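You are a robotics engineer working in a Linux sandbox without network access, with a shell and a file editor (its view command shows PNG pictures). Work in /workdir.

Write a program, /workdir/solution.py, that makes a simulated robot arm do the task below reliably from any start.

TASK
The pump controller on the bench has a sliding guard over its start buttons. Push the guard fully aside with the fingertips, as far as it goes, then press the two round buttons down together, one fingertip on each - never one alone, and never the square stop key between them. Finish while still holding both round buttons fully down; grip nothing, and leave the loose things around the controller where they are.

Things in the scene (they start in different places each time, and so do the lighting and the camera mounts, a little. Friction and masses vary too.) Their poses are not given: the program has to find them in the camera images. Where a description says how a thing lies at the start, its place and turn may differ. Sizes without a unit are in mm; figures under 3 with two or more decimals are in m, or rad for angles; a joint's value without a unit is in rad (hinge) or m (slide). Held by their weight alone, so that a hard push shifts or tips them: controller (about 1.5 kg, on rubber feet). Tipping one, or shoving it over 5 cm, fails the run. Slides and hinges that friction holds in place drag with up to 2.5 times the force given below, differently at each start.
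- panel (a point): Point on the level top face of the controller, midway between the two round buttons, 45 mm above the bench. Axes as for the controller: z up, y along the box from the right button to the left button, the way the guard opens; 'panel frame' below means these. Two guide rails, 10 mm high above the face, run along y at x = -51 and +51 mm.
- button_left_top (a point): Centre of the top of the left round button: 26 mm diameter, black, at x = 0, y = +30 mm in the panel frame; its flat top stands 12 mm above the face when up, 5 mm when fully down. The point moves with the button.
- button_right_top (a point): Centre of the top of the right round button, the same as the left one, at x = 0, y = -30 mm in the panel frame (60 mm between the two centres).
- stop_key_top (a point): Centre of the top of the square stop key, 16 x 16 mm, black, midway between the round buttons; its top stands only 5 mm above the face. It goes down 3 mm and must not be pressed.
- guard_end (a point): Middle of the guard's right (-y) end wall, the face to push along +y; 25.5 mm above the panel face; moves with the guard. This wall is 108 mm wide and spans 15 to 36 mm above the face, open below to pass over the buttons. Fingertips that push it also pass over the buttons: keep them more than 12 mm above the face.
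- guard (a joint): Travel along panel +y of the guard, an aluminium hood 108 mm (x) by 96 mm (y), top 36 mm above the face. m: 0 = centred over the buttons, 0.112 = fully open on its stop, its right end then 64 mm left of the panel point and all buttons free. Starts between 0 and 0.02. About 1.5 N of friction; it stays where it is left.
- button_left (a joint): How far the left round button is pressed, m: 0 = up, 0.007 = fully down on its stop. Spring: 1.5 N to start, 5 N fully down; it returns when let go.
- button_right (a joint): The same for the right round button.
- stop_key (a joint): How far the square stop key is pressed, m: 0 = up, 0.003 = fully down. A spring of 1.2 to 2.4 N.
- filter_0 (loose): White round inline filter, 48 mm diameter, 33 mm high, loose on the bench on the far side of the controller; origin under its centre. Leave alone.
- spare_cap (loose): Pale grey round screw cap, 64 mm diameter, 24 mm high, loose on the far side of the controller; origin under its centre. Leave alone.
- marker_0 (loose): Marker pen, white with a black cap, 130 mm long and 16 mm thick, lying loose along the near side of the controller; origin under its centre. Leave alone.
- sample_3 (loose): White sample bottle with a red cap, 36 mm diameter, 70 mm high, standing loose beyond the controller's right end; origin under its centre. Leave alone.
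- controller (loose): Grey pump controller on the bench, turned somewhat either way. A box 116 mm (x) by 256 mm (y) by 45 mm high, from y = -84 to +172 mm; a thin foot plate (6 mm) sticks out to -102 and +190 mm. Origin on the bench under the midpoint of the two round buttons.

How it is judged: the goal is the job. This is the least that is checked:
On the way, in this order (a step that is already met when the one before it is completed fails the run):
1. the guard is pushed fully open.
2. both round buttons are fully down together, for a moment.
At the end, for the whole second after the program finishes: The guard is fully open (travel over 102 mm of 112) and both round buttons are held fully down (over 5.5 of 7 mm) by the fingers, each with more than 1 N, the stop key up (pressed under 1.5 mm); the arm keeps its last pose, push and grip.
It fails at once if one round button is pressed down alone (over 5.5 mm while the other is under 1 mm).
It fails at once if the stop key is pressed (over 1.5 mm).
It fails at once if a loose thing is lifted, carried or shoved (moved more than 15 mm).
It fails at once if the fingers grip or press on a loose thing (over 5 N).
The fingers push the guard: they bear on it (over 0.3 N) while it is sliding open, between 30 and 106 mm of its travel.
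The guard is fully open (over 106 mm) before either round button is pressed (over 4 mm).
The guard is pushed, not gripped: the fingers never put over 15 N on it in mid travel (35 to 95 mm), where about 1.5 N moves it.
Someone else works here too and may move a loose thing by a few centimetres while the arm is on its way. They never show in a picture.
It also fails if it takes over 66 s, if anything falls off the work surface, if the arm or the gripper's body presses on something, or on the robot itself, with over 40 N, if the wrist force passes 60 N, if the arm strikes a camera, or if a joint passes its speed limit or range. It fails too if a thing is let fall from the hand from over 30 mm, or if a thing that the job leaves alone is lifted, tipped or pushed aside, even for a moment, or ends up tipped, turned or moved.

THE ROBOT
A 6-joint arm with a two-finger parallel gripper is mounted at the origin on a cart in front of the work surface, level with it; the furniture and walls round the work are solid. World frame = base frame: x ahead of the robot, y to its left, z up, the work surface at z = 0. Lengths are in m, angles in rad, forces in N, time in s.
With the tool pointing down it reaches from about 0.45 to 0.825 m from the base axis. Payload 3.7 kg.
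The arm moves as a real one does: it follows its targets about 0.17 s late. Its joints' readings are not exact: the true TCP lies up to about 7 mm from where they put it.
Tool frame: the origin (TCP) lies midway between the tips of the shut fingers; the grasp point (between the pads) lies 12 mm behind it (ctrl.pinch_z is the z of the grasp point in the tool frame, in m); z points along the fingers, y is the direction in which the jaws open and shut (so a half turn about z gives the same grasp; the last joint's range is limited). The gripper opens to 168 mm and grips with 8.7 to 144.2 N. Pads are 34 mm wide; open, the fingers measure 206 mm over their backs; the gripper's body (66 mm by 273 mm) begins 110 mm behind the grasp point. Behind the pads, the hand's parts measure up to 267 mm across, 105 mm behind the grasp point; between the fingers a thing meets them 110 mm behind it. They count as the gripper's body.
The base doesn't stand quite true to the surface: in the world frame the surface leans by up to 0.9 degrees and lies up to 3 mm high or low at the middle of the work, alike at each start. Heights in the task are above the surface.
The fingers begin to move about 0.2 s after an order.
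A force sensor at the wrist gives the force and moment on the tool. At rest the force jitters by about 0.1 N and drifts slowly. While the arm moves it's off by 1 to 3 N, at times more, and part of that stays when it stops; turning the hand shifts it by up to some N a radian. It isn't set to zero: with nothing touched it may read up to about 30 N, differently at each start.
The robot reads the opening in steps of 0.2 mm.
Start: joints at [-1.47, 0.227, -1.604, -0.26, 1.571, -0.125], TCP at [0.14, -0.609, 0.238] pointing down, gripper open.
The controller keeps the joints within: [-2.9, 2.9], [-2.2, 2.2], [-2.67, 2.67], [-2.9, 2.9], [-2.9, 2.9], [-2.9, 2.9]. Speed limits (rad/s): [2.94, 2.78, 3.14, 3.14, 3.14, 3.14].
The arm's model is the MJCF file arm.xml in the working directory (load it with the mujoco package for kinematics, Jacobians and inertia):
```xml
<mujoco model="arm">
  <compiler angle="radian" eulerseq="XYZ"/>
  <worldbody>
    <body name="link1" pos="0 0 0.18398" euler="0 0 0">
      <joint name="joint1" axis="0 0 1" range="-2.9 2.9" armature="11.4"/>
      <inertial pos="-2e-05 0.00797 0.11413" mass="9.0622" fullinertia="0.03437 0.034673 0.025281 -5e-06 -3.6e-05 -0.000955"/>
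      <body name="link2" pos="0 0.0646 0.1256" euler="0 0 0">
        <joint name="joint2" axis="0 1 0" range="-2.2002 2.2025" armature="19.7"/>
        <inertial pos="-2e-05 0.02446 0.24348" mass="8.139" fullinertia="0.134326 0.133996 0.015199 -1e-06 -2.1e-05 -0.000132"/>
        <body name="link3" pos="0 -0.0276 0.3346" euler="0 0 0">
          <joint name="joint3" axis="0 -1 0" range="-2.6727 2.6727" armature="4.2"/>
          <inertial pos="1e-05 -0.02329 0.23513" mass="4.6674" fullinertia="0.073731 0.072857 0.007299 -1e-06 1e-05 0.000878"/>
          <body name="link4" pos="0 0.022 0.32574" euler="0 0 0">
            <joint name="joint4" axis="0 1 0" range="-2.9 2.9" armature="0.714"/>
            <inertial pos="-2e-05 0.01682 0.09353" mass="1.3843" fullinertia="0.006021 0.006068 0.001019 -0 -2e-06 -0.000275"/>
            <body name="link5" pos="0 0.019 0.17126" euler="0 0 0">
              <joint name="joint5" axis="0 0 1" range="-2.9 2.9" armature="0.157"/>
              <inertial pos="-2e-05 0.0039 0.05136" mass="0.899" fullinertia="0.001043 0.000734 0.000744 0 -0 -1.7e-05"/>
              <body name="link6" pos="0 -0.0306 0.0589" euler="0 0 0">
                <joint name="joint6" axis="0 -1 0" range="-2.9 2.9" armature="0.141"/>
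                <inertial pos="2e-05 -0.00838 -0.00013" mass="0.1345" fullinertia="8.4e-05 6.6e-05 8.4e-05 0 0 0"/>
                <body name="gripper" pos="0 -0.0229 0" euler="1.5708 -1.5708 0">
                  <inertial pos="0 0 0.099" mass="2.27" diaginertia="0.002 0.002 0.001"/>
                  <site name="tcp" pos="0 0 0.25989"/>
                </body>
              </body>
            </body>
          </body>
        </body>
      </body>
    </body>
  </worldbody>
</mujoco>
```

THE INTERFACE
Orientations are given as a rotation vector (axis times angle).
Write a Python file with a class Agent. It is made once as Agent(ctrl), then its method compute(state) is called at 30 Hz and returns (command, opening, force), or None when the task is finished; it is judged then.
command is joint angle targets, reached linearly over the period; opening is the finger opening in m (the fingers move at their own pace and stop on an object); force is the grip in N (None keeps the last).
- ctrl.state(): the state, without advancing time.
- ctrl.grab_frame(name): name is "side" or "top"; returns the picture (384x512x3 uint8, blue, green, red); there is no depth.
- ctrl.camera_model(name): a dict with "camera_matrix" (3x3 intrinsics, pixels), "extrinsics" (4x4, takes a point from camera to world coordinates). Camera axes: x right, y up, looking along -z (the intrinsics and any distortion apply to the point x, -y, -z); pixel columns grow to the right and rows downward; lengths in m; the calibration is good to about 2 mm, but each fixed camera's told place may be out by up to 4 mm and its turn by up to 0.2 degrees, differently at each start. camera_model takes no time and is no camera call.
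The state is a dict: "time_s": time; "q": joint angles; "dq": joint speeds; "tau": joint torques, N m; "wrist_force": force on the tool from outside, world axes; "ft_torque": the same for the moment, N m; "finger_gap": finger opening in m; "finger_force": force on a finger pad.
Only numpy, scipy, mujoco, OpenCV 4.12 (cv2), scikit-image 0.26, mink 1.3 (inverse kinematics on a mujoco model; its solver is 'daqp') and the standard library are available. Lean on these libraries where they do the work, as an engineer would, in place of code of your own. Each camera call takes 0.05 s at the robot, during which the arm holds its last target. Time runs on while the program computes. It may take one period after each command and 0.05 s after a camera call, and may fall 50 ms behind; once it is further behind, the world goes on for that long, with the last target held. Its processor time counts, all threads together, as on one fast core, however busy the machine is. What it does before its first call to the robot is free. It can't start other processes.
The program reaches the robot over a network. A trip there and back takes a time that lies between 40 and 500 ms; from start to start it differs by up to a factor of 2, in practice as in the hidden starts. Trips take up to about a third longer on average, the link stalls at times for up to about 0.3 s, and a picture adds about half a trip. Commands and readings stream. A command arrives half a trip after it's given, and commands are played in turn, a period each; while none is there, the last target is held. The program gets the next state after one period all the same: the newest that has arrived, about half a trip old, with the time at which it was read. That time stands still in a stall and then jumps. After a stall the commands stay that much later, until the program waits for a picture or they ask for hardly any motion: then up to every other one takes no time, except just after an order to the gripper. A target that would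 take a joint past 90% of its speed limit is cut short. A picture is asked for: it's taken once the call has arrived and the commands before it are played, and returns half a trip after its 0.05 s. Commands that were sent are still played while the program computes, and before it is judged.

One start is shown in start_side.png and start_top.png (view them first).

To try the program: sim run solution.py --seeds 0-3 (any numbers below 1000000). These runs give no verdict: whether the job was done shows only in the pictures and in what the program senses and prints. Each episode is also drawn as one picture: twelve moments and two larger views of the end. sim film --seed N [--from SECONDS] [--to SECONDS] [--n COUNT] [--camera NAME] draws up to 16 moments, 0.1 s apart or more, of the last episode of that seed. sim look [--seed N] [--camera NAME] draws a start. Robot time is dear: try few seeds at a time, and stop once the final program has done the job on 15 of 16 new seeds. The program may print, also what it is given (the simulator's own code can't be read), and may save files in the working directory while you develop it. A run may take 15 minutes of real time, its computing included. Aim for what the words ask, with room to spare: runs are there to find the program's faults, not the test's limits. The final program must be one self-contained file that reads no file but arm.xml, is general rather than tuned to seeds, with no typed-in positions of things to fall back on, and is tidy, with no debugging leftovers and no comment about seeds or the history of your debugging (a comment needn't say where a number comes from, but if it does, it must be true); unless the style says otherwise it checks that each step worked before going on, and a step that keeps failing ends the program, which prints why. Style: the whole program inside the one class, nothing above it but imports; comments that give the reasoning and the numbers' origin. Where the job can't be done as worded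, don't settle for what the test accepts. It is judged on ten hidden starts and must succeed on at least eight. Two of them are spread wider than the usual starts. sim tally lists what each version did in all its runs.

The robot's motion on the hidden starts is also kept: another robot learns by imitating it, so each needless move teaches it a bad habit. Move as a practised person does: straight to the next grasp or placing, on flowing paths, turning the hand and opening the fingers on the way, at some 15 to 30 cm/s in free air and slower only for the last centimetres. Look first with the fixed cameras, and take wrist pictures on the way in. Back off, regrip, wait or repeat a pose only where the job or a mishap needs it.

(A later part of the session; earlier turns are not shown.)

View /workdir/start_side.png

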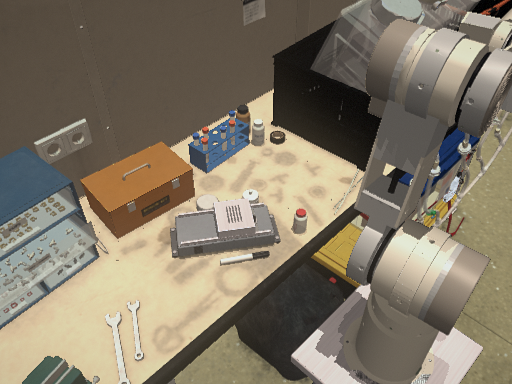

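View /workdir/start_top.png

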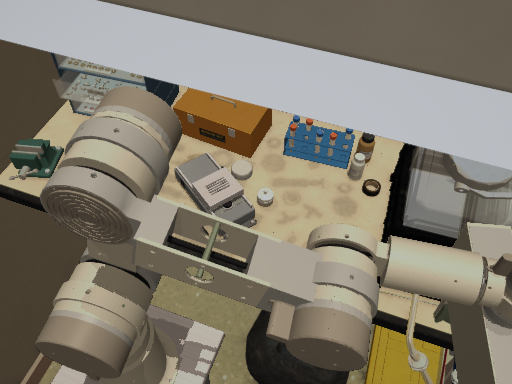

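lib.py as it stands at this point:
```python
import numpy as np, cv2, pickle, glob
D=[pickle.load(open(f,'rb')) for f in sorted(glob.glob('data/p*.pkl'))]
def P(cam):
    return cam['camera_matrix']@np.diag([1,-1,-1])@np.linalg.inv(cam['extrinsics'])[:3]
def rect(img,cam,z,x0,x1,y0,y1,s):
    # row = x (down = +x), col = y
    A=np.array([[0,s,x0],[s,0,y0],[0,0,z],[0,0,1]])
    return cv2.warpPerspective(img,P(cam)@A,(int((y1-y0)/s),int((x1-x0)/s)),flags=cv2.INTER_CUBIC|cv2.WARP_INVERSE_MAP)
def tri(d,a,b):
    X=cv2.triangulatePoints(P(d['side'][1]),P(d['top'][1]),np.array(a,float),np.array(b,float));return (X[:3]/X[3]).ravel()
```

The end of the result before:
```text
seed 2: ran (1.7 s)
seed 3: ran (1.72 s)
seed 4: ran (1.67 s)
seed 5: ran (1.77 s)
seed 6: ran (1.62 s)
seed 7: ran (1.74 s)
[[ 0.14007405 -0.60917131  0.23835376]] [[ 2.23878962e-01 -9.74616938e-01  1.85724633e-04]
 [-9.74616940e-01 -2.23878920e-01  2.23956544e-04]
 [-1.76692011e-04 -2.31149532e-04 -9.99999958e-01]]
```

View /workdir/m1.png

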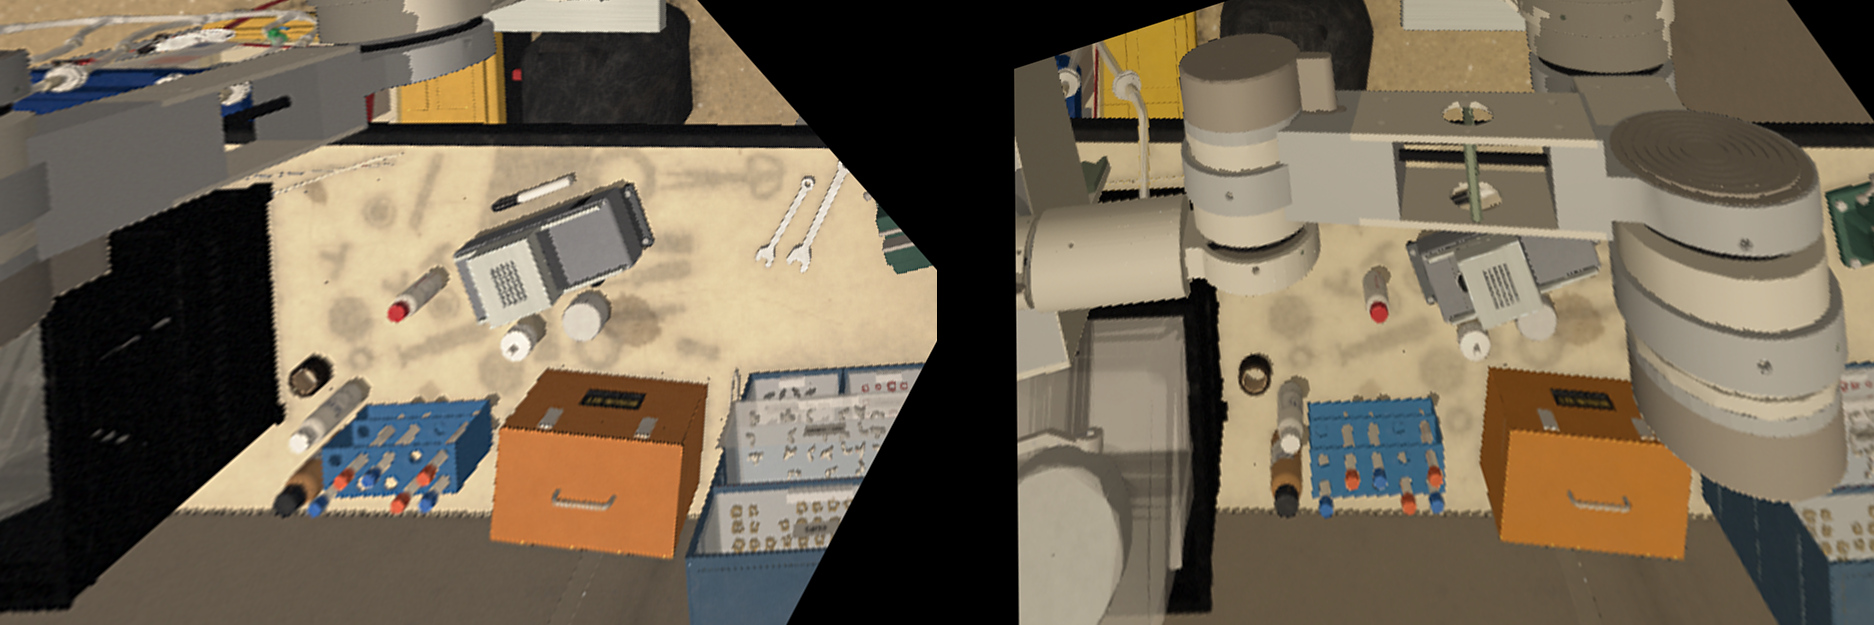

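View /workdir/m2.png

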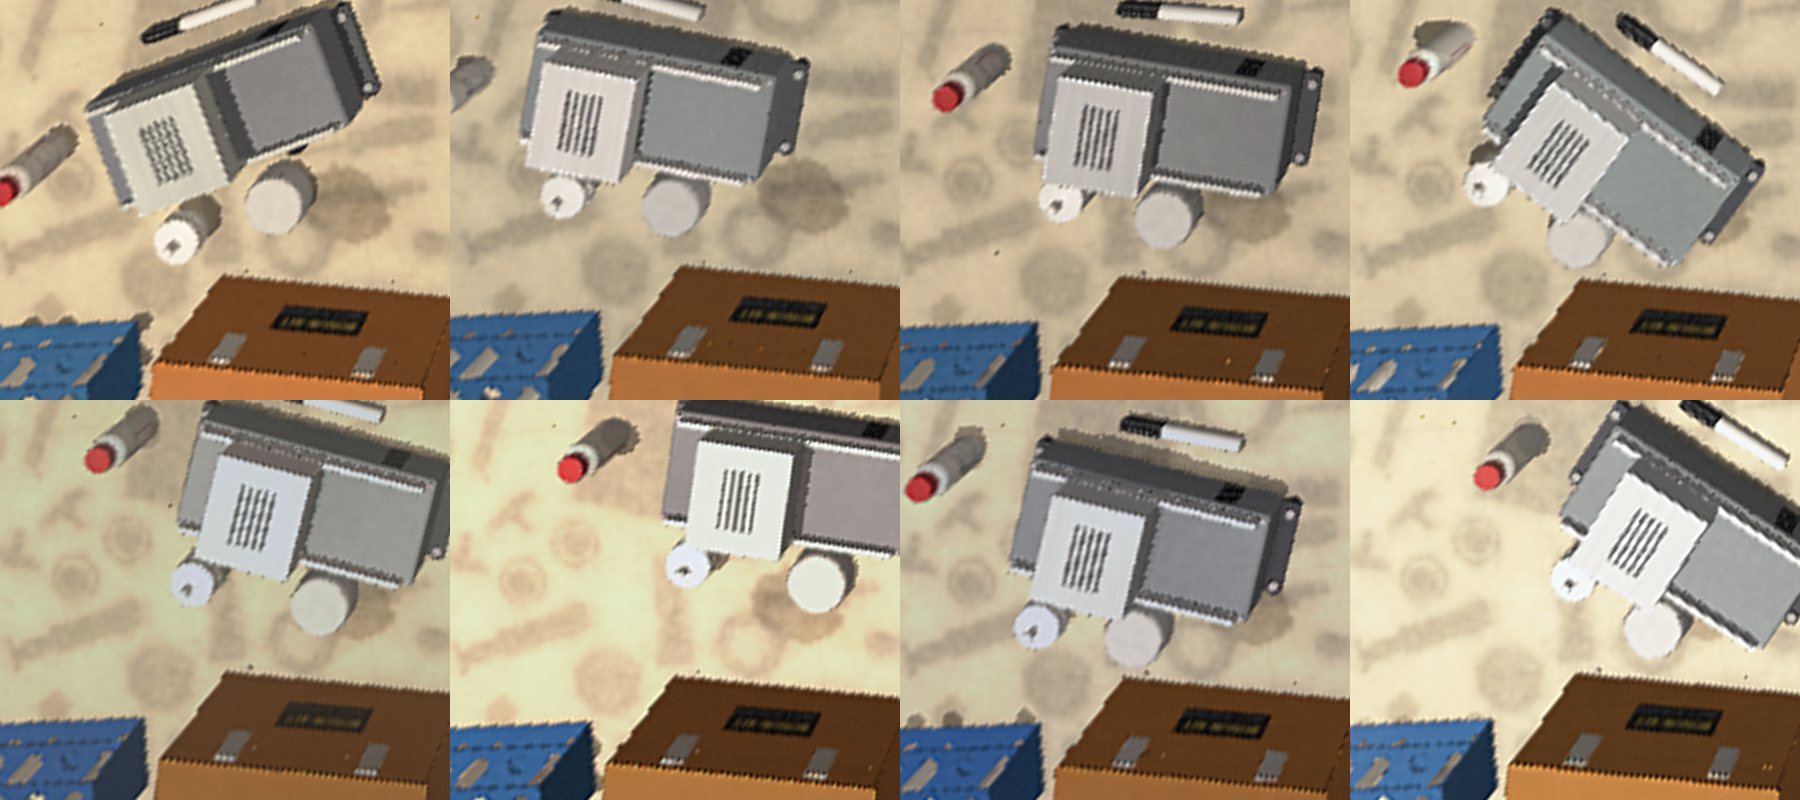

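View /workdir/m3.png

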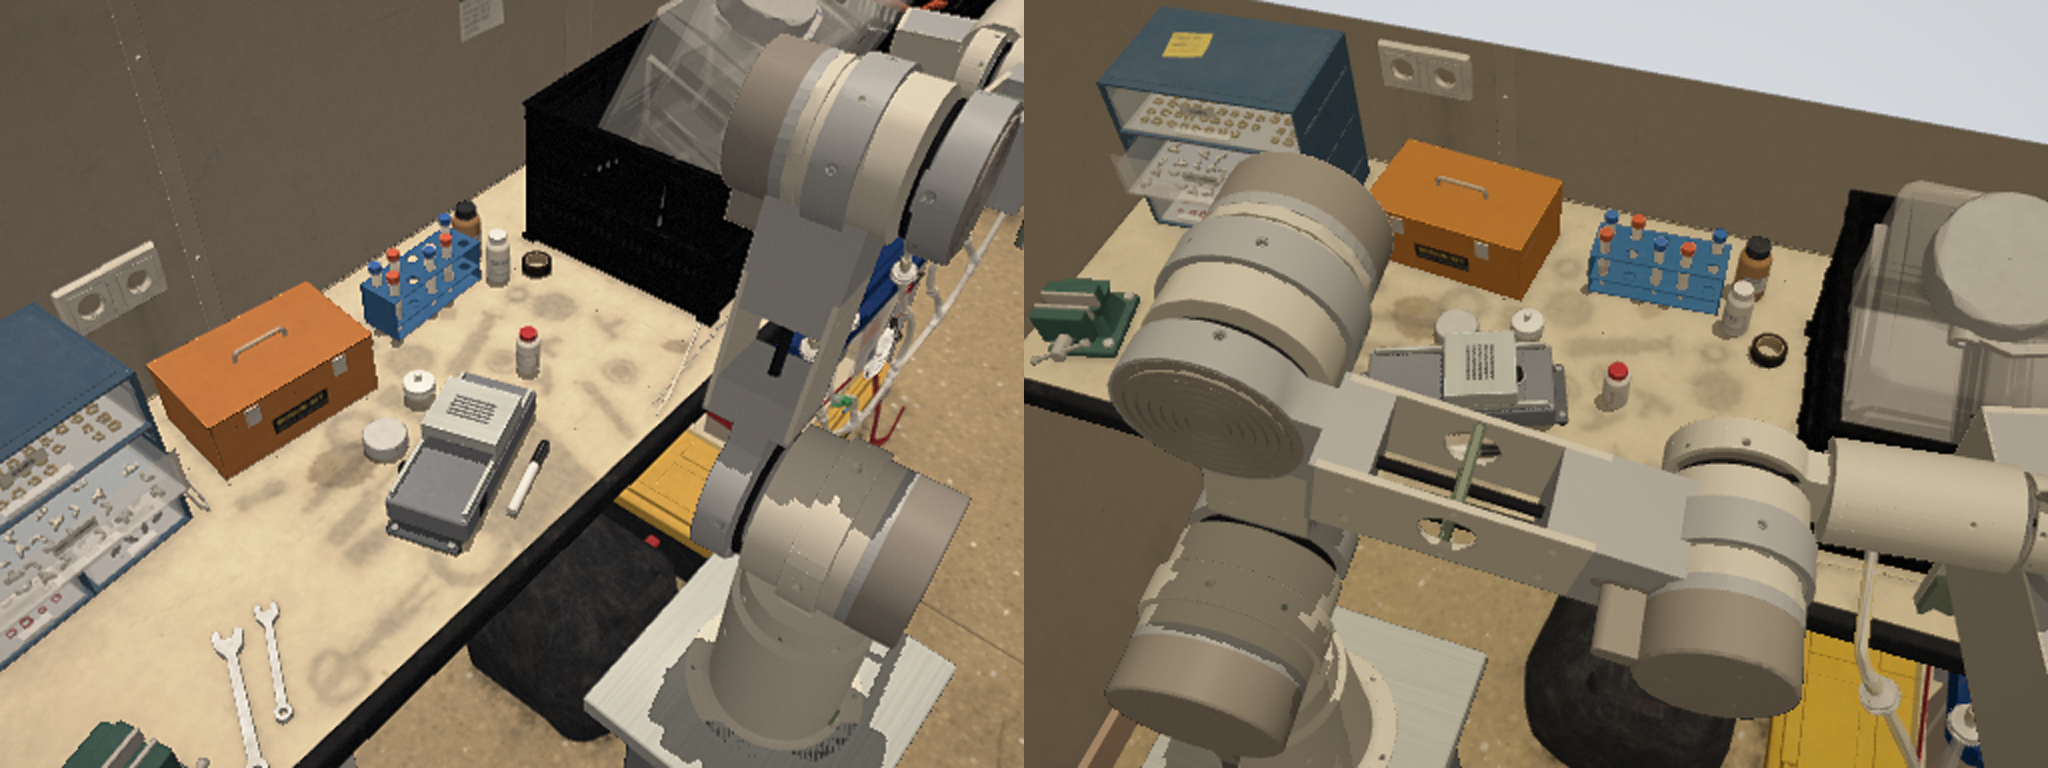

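```bash
cd /workdir; cat > t1.py <<'E'
from lib import *
from scipy.optimize import minimize
from scipy.ndimage import map_coordinates
print('crate corner',tri(D[0],(263,51),((1850-1024)/2,95)),'base',tri(D[0],(263,118),((1830-1024)/2,125)))
print('blob',tri(D[0],(452,135),(428,346)), 'cap',tri(D[0],(264,166),(297,185.5)))
gx,gy=np.meshgrid(np.arange(-54,54.1,1)*1e-3,np.arange(-48,48.1,1)*1e-3,indexing='ij')
def tm(x,y,p=.009,L=.032): 
    return 1-((abs(x)<L)&(abs(y)<2.5*p)&(abs((y+p/2)%p-p/2)<.002)).astype(float)
T=cv2.GaussianBlur(tm(gx,gy),(0,0),1.5)
def samp(img,cam,pose,x,y,z):
    c,s=np.cos(pose[2]),np.sin(pose[2])
    X=np.stack([pose[0]+c*x-s*y,pose[1]+s*x+c*y,z+0*x,1+0*x],-1)@P(cam).T
    return cv2.remap(img,(X[...,0]/X[...,2]).astype('f4'),(X[...,1]/X[...,2]).astype('f4'),cv2.INTER_CUBIC)
init=[(.5,-.033,-.35),(.472,-.07,.1),(.485,-.003,.08),(.508,.01,.6),(.467,.052,.17),(.45,.088,.04),(.508,-.015,.15),(.49,.09,.55)]
A=[];B=[]
for d,i in zip(D,init):
    img,cam=d['side'];g=img.mean(2).astype('f4')
    f=lambda p:-np.corrcoef(samp(g,cam,p,gx,gy,.081)[8:-8,8:-8].ravel(),T[8:-8,8:-8].ravel())[0,1]
    best=min((minimize(f,p,method='Nelder-Mead',options=dict(initial_simplex=np.vstack([p,p+np.diag([.003,.003,.05])]))) for p in [np.array([i[0],i[1],s*i[2]]) for s in(1,-1)]),key=lambda r:r.fun)
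    print(best.x,best.fun)
    X,Y=np.meshgrid(np.arange(-100,100,.5)*1e-3,np.arange(-130,230,.5)*1e-3,indexing='ij')
    A.append(samp(img,cam,best.x,X,Y,.081));B.append(samp(img,cam,best.x,X,Y,.045))
M=np.mean(A,0)
print(M[200,160:361:2].mean(1).round()); print(M[70:331:2,260].mean(1).round())
cv2.imwrite('m1.png',np.vstack([np.hstack([M,np.mean(B,0)]),np.hstack(B[:2]),np.hstack(B[2:4])]))
E
python t1.py
```

View /workdir/m1.png

```text
crate corner [ 0.75627244 -0.43969663  0.2674016 ] base [ 0.79329691 -0.44250311  0.05365766]
blob [ 0.16209555 -0.56116633  0.17818675] cap [ 0.54585807 -0.20614723  0.07170171]
[ 0.50032041 -0.03450087  0.36452623] -0.8385362671444102
[ 0.47347394 -0.07046319 -0.18135123] -0.8418033852788268
[ 0.48794034 -0.00358729 -0.16206707] -0.8644416538487079
[ 0.50889554  0.01430785 -0.63634585] -0.6063195900063758
[ 0.46802822  0.05153451 -0.24589811] -0.8337360328900838
[ 0.45121071  0.08742874 -0.14038556] -0.8354058899935219
[ 0.5089799  -0.01432418 -0.23069352] -0.8572716610954483
[ 0.49310487  0.08712497 -0.57319038] -0.83260805471401
[149. 155. 170. 192. 210. 219. 220. 217. 214. 212. 212. 211. 211. 211.
 211. 210. 210. 211. 211. 211. 211. 211. 210. 207. 204. 200. 199. 204.
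 212. 217. 209. 186. 152. 118. 102. 118. 160. 202. 213. 192. 151. 114.
 102. 124. 167. 206. 216. 198. 157. 116.  98. 118. 163. 203. 215. 195.
 155. 119. 104. 119. 155. 194. 213. 201. 166. 130. 117. 132. 168. 203.
 219. 218. 213. 212. 212. 212. 213. 213. 212. 212. 212. 212. 212. 211.
 211. 211. 212. 213. 212. 209. 206. 204. 204. 205. 207. 212. 212. 198.
 164. 124.  99.]
[ 97.  98.  99.  99.  99.  97.  93.  86.  86. 105. 145. 187. 218. 225.
 222. 217. 215. 213. 212. 212. 212. 212. 212. 212. 212. 212. 212. 212.
 212. 213. 215. 217. 214. 202. 180. 152. 128. 111. 100.  97.  97.  99.
 100. 101. 101. 100.  99.  98.  99. 100. 101. 102. 104. 106. 107. 107.
 106. 104. 102. 100.  98.  99. 100. 100.  99.  98.  98.  99.  99.  98.
  98. 100. 103. 103. 101.  99. 100. 102. 103. 101. 101. 103. 104. 103.
 102. 102. 104. 105. 105. 103.  98.  95. 100. 114. 134. 157. 177. 194.
 206. 211. 213. 212. 212. 211. 211. 211. 211. 211. 211. 211. 211. 211.
 212. 213. 215. 215. 210. 200. 189. 180. 172. 168. 165. 165. 169. 174.
 178. 179. 179. 179. 180.]
[ WARN:0@1.787] global loadsave.cpp:1063 imwrite_ Unsupported depth image for selected encoder is fallbacked to CV_8U.
```

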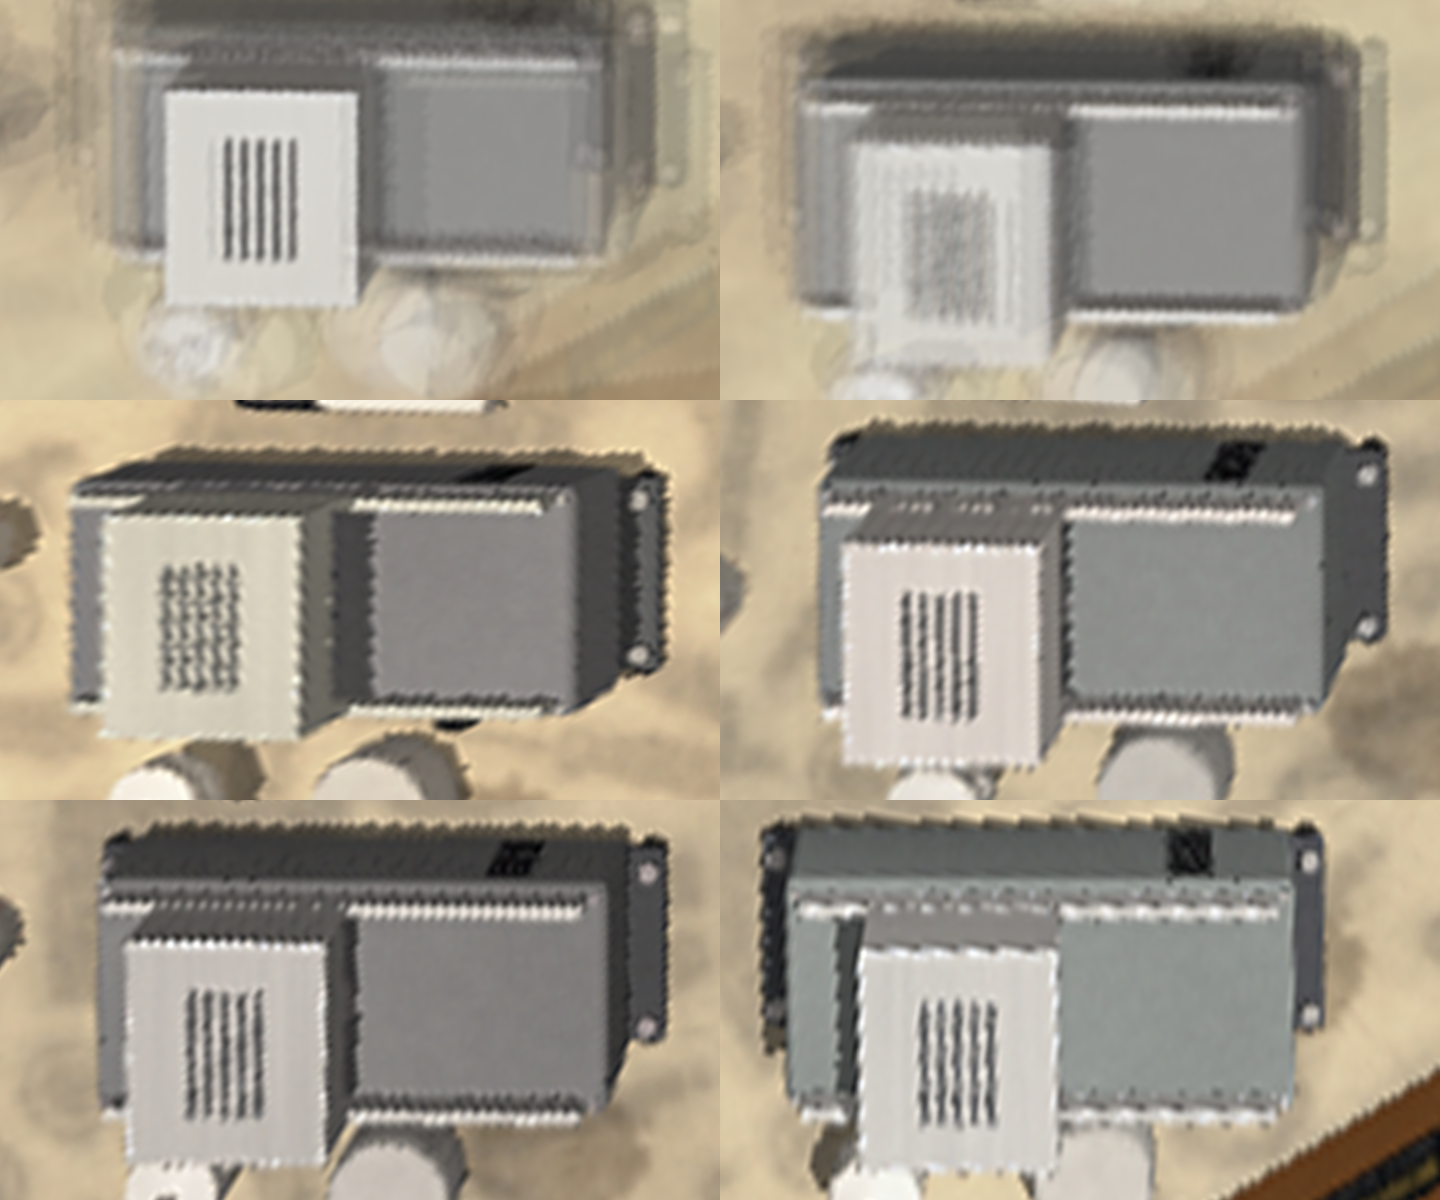

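```bash
cd /workdir; cat > hand.py <<'E'
import numpy as np, cv2, pickle, mujoco, mink
class Agent:
    def __init__(s, ctrl):
        s.c=ctrl; s.m=mujoco.MjModel.from_xml_path('arm.xml'); s.cfg=mink.Configuration(s.m)
        s.task=mink.FrameTask('tcp','site',1,1); s.st=ctrl.state(); s.cfg.update(s.st['q']); s.g=s.run(); s.log=[]; s.pics=[]
    def ik(s,p,yaw):
        c,n=np.cos(yaw),np.sin(yaw)
        R=np.array([[c,n,0],[n,-c,0],[0,0,-1]])
        s.task.set_target(mink.SE3.from_rotation_and_translation(mink.SO3.from_matrix(R),p))
        for _ in range(3): s.cfg.integrate_inplace(mink.solve_ik(s.cfg,[s.task],1,'daqp',1e-8),1)
        return s.cfg.q
    def run(s):
        cur=np.array([.14007,-.60917,.23835,np.arctan2(-.9746,.2239)])
        for goal,T,gap in [((.5,0.,.24,0),3,0),((.42,.3,.25,-.45),1.8,0),((.42,.3,.25,-.45),.6,.045),((.42,.3,.25,1.1),1.5,.045)]:
            goal=np.array(goal);n=int(T*30)
            for i in range(n+20):
                u=min(1,(i+1)/n);u=u**3*(10-15*u+6*u*u);p=cur+u*(goal-cur)
                q=s.ik(p[:3],p[3]);s.log.append((s.st,q,p,gap));yield q,gap,20
            cur=goal
            s.pics.append(({n:(s.c.grab_frame(n),s.c.camera_model(n)) for n in('side','top')},s.c.state(),goal))
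        pickle.dump((s.log,s.pics),open('data/hand.pkl','wb'))
    def compute(s,st):
        s.st=st; return next(s.g,None)
E
sim run hand.py --seeds 0; python -c "
from lib import *
log,pics=pickle.load(open('data/hand.pkl','rb'))
o=[]
for d,st,g in pics:
    img,cam=d['side'];print(st['finger_gap'],st['q'],st['wrist_force'])
    v=np.array([np.sin(g[3]),-np.cos(g[3]),0]) if g[3]<1 else np.array([np.cos(g[3]),np.sin(g[3]),0])
    s=.0004;A=np.zeros((4,3));A[:3,0]=v*s;A[2,1]=-s;A[:3,2]=g[:3]-v*.09+[0,0,.2];A[3,2]=1
    r=cv2.warpPerspective(img,P(cam)@A,(450,600),flags=cv2.INTER_CUBIC|cv2.WARP_INVERSE_MAP);cv2.drawMarker(r,(225,500),(0,0,255));o.append(r)
cv2.imwrite('m1.png',np.vstack([np.hstack(o),np.hstack([cv2.resize(p[0]['side'][0],(450,338)) for p in pics]),np.hstack([cv2.resize(p[0]['top'][0],(450,338)) for p in pics])]))
"; ls pics | grep -v look
```

View /workdir/m1.png

```text
seed 0: ran (12.7 s)
  peaks (forces smoothed over 0.04 s; joint_speed as a share of its limit): {'wrist_N': 1.3, 'joint_speed': 0.57}
seed 0 drawn, picture: /workdir/pics/film_9_0.png
1 run
0.000386 [-0.15665399 -0.1505819  -1.99174123 -0.27038208  1.57080518 -0.15664727] [  7.58375749  16.32807356 -27.88643463]
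0.000386 [ 0.46852407 -0.10782399 -1.92309437 -0.24447669  1.57080372  0.91854731] [  7.99537136  17.02704841 -27.99878208]
0.044969 [ 0.46854744 -0.10780299 -1.92308704 -0.24447468  1.57080503  0.91854988] [  8.14940254  16.60501246 -28.04793109]
0.044969 [ 0.46854108 -0.10780197 -1.92308153 -0.24447659  1.57080673 -0.63144101] [  7.97878779  15.93289707 -27.83759404]
film_9_0.png
```

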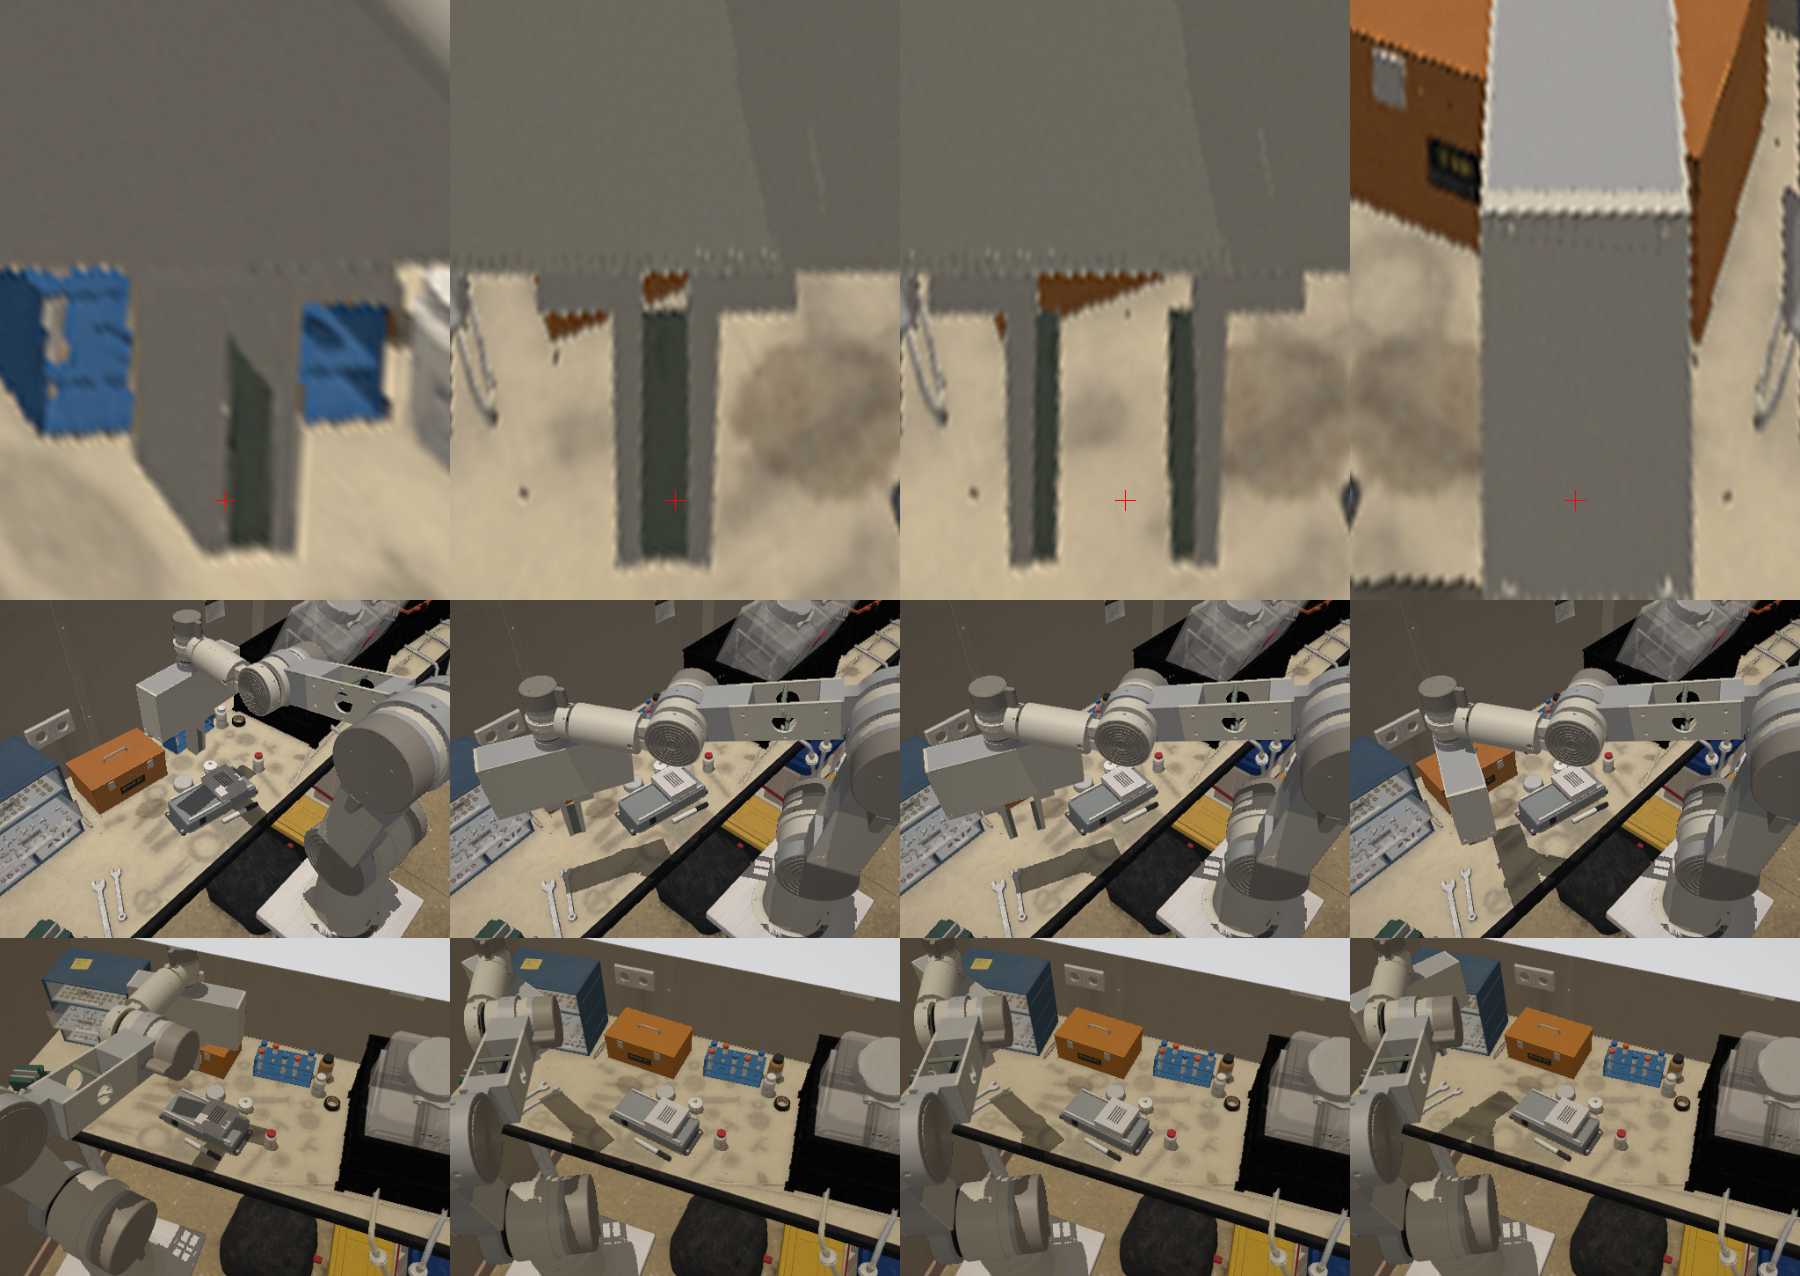

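View /workdir/pics/film_9_0.png

```bash
cd /workdir; python -c "
from lib import *
import mujoco
np.set_printoptions(precision=4,suppress=True,linewidth=200)
m=mujoco.MjModel.from_xml_path('arm.xml');d=mujoco.MjData(m)
log,pics=pickle.load(open('data/hand.pkl','rb'))
for i,(st,q,p,g) in enumerate(log[:125]):
  if i%3==0:
    d.qpos[:]=st['q'];mujoco.mj_kinematics(m,d);print(i,st['time_s'],p[:3],d.site_xpos[0],st['wrist_force'].round(1),st['finger_gap'])
"; python -c "import matplotlib"; sim film --seed 0 --from 0.3 --to 3.3 --n 12 --camera top
```

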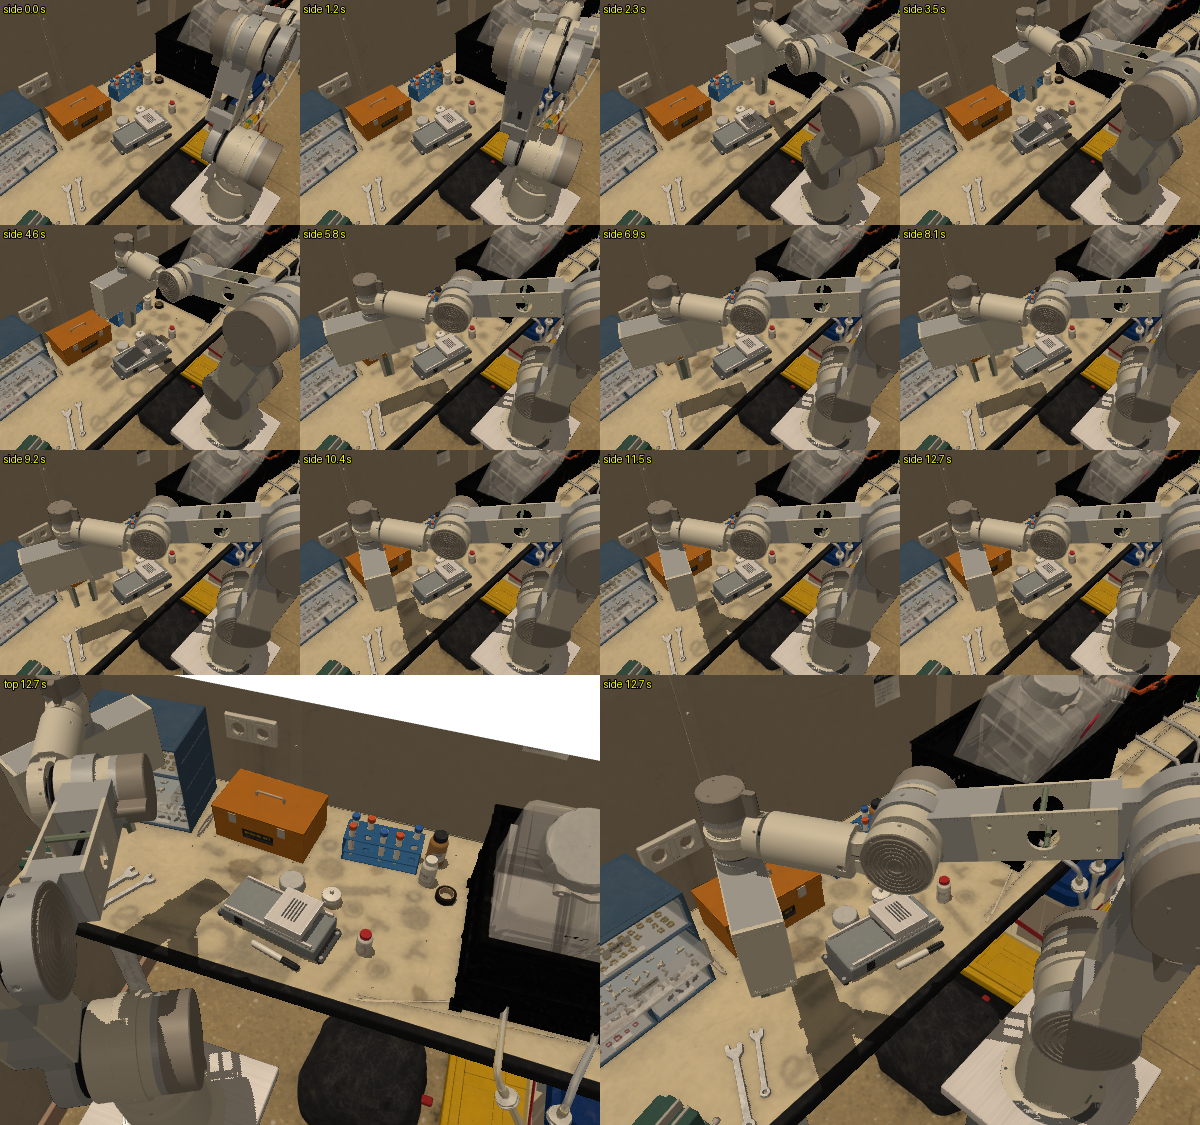

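```text
0 0.0 [ 0.1401 -0.6092  0.2384] [ 0.1399 -0.609   0.2383] [  8.6  16.6 -27.8] 0.168103
3 0.0417 [ 0.1404 -0.6087  0.2384] [ 0.1399 -0.609   0.2384] [  8.8  16.4 -27.7] 0.168103
6 0.1417 [ 0.1416 -0.6066  0.2384] [ 0.1399 -0.609   0.2384] [  8.8  16.7 -27.7] 0.168103
9 0.2417 [ 0.1442 -0.6021  0.2384] [ 0.1399 -0.609   0.2384] [  8.6  16.5 -27.9] 0.168103
12 0.35 [ 0.1487 -0.5946  0.2384] [ 0.1401 -0.6089  0.2389] [  8.3  16.4 -27.2] 0.160576
15 0.4333 [ 0.1553 -0.5834  0.2384] [ 0.141  -0.6073  0.2387] [  8.1  15.9 -27.7] 0.14861
18 0.55 [ 0.1641 -0.5685  0.2385] [ 0.1435 -0.603   0.2384] [  7.9  15.9 -28.6] 0.130661
21 0.6417 [ 0.1753 -0.5496  0.2385] [ 0.1469 -0.5971  0.238 ] [  7.7  16.6 -27.5] 0.116379
24 0.7417 [ 0.1886 -0.527   0.2386] [ 0.1528 -0.5872  0.2379] [  6.4  15.2 -28.2] 0.100746
27 0.8333 [ 0.2042 -0.5007  0.2386] [ 0.1601 -0.5751  0.2382] [  6.5  15.  -27.4] 0.086464
30 0.9417 [ 0.2216 -0.4711  0.2387] [ 0.171  -0.5567  0.2384] [  7.2  14.3 -28.7] 0.06948
33 1.0417 [ 0.2408 -0.4387  0.2388] [ 0.1835 -0.5357  0.2386] [  8.1  16.4 -27.2] 0.053847
36 1.1417 [ 0.2613 -0.404   0.2389] [ 0.1981 -0.511   0.2388] [  8.1  16.7 -27.9] 0.038214
39 1.25 [ 0.2828 -0.3675  0.239 ] [ 0.2165 -0.481   0.2395] [  7.4  15.8 -27.6] 0.021423
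42 1.3417 [ 0.3051 -0.3299  0.2391] [ 0.2335 -0.4525  0.2399] [  7.1  16.7 -29.9] 0.007141
45 1.45 [ 0.3275 -0.2919  0.2392] [ 0.2553 -0.4161  0.2403] [  7.7  14.4 -28. ] 0.000772
48 1.55 [ 0.3499 -0.2541  0.2393] [ 0.2767 -0.3804  0.2407] [  7.7  17.4 -27.4] 0.000386
51 1.65 [ 0.3717 -0.2172  0.2394] [ 0.2988 -0.3435  0.2411] [  8.4  17.6 -26.3] 0.000386
54 1.7333 [ 0.3926 -0.1818  0.2395] [ 0.3176 -0.3121  0.2414] [  9.5  17.7 -27.9] 0.000386
57 1.85 [ 0.4122 -0.1486  0.2396] [ 0.3439 -0.2681  0.2417] [  9.3  16.2 -28.6] 0.000386
60 1.9417 [ 0.4303 -0.118   0.2397] [ 0.3641 -0.234   0.2419] [ 10.2  16.6 -28.4] 0.000386
63 2.0417 [ 0.4465 -0.0906  0.2398] [ 0.3849 -0.1974  0.2414] [  9.9  17.3 -28.1] 0.000386
66 2.15 [ 0.4606 -0.0667  0.2398] [ 0.4058 -0.16    0.2408] [  7.2  18.1 -28.6] 0.000386
69 2.2417 [ 0.4725 -0.0465  0.2399] [ 0.4227 -0.131   0.2409] [  8.9  16.1 -27.3] 0.000386
72 2.35 [ 0.4821 -0.0303  0.2399] [ 0.4406 -0.0998  0.2406] [  8.6  17.2 -28.4] 0.000386
75 2.45 [ 0.4894 -0.0179  0.24  ] [ 0.4551 -0.0745  0.2403] [  8.2  18.3 -28.3] 0.000386
78 2.5417 [ 0.4946 -0.0092  0.24  ] [ 0.4665 -0.0547  0.2401] [  6.6  17.  -27.7] 0.000386
81 2.65 [ 0.4978 -0.0037  0.24  ] [ 0.4776 -0.0353  0.2399] [  8.8  17.2 -27.8] 0.000386
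84 2.75 [ 0.4994 -0.001   0.24  ] [ 0.4855 -0.0216  0.2398] [  8.8  18.2 -28.9] 0.000386
87 2.85 [ 0.5    -0.0001  0.24  ] [ 0.4917 -0.0119  0.2399] [  8.5  16.3 -27.4] 0.000386
90 2.9333 [0.5  0.   0.24] [ 0.4953 -0.0067  0.24  ] [  8.7  17.4 -27.8] 0.000386
93 3.0417 [0.5  0.   0.24] [ 0.4981 -0.0028  0.2399] [  8.2  17.  -27.6] 0.000386
96 3.15 [0.5  0.   0.24] [ 0.4993 -0.0012  0.2401] [  8.3  16.3 -28.5] 0.000386
99 3.25 [0.5  0.   0.24] [ 0.4997 -0.0008  0.2403] [  8.1  16.  -27.7] 0.000386
102 3.3417 [0.5  0.   0.24] [ 0.4999 -0.0006  0.2403] [  7.9  16.1 -27.8] 0.000386
105 3.45 [0.5  0.   0.24] [ 0.4999 -0.0004  0.2403] [  7.7  16.2 -27.8] 0.000386
108 3.5417 [0.5  0.   0.24] [ 0.5    -0.0003  0.2401] [  7.7  16.3 -28. ] 0.000386
111 4.1 [0.5    0.0001 0.24  ] [ 0.5  -0.    0.24] [  7.5  16.2 -27.9] 0.000386
114 4.2083 [0.4994 0.0021 0.2401] [0.5  0.   0.24] [  7.6  16.2 -28. ] 0.000386
117 4.3 [0.4979 0.0077 0.2403] [0.5  0.   0.24] [  7.7  16.3 -27.9] 0.000386
120 4.4083 [0.4951 0.0182 0.2406] [0.5    0.0004 0.24  ] [  7.5  16.2 -28. ] 0.000386
123 4.5083 [0.4909 0.0341 0.2411] [0.5    0.0023 0.2403] [  8.4  15.2 -28. ] 0.000386
picture: /workdir/pics/part_0_0.png
Traceback (most recent call last):
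  File "<string>", line 1, in <module>
    import matplotlib
ModuleNotFoundError: No module named 'matplotlib'
```

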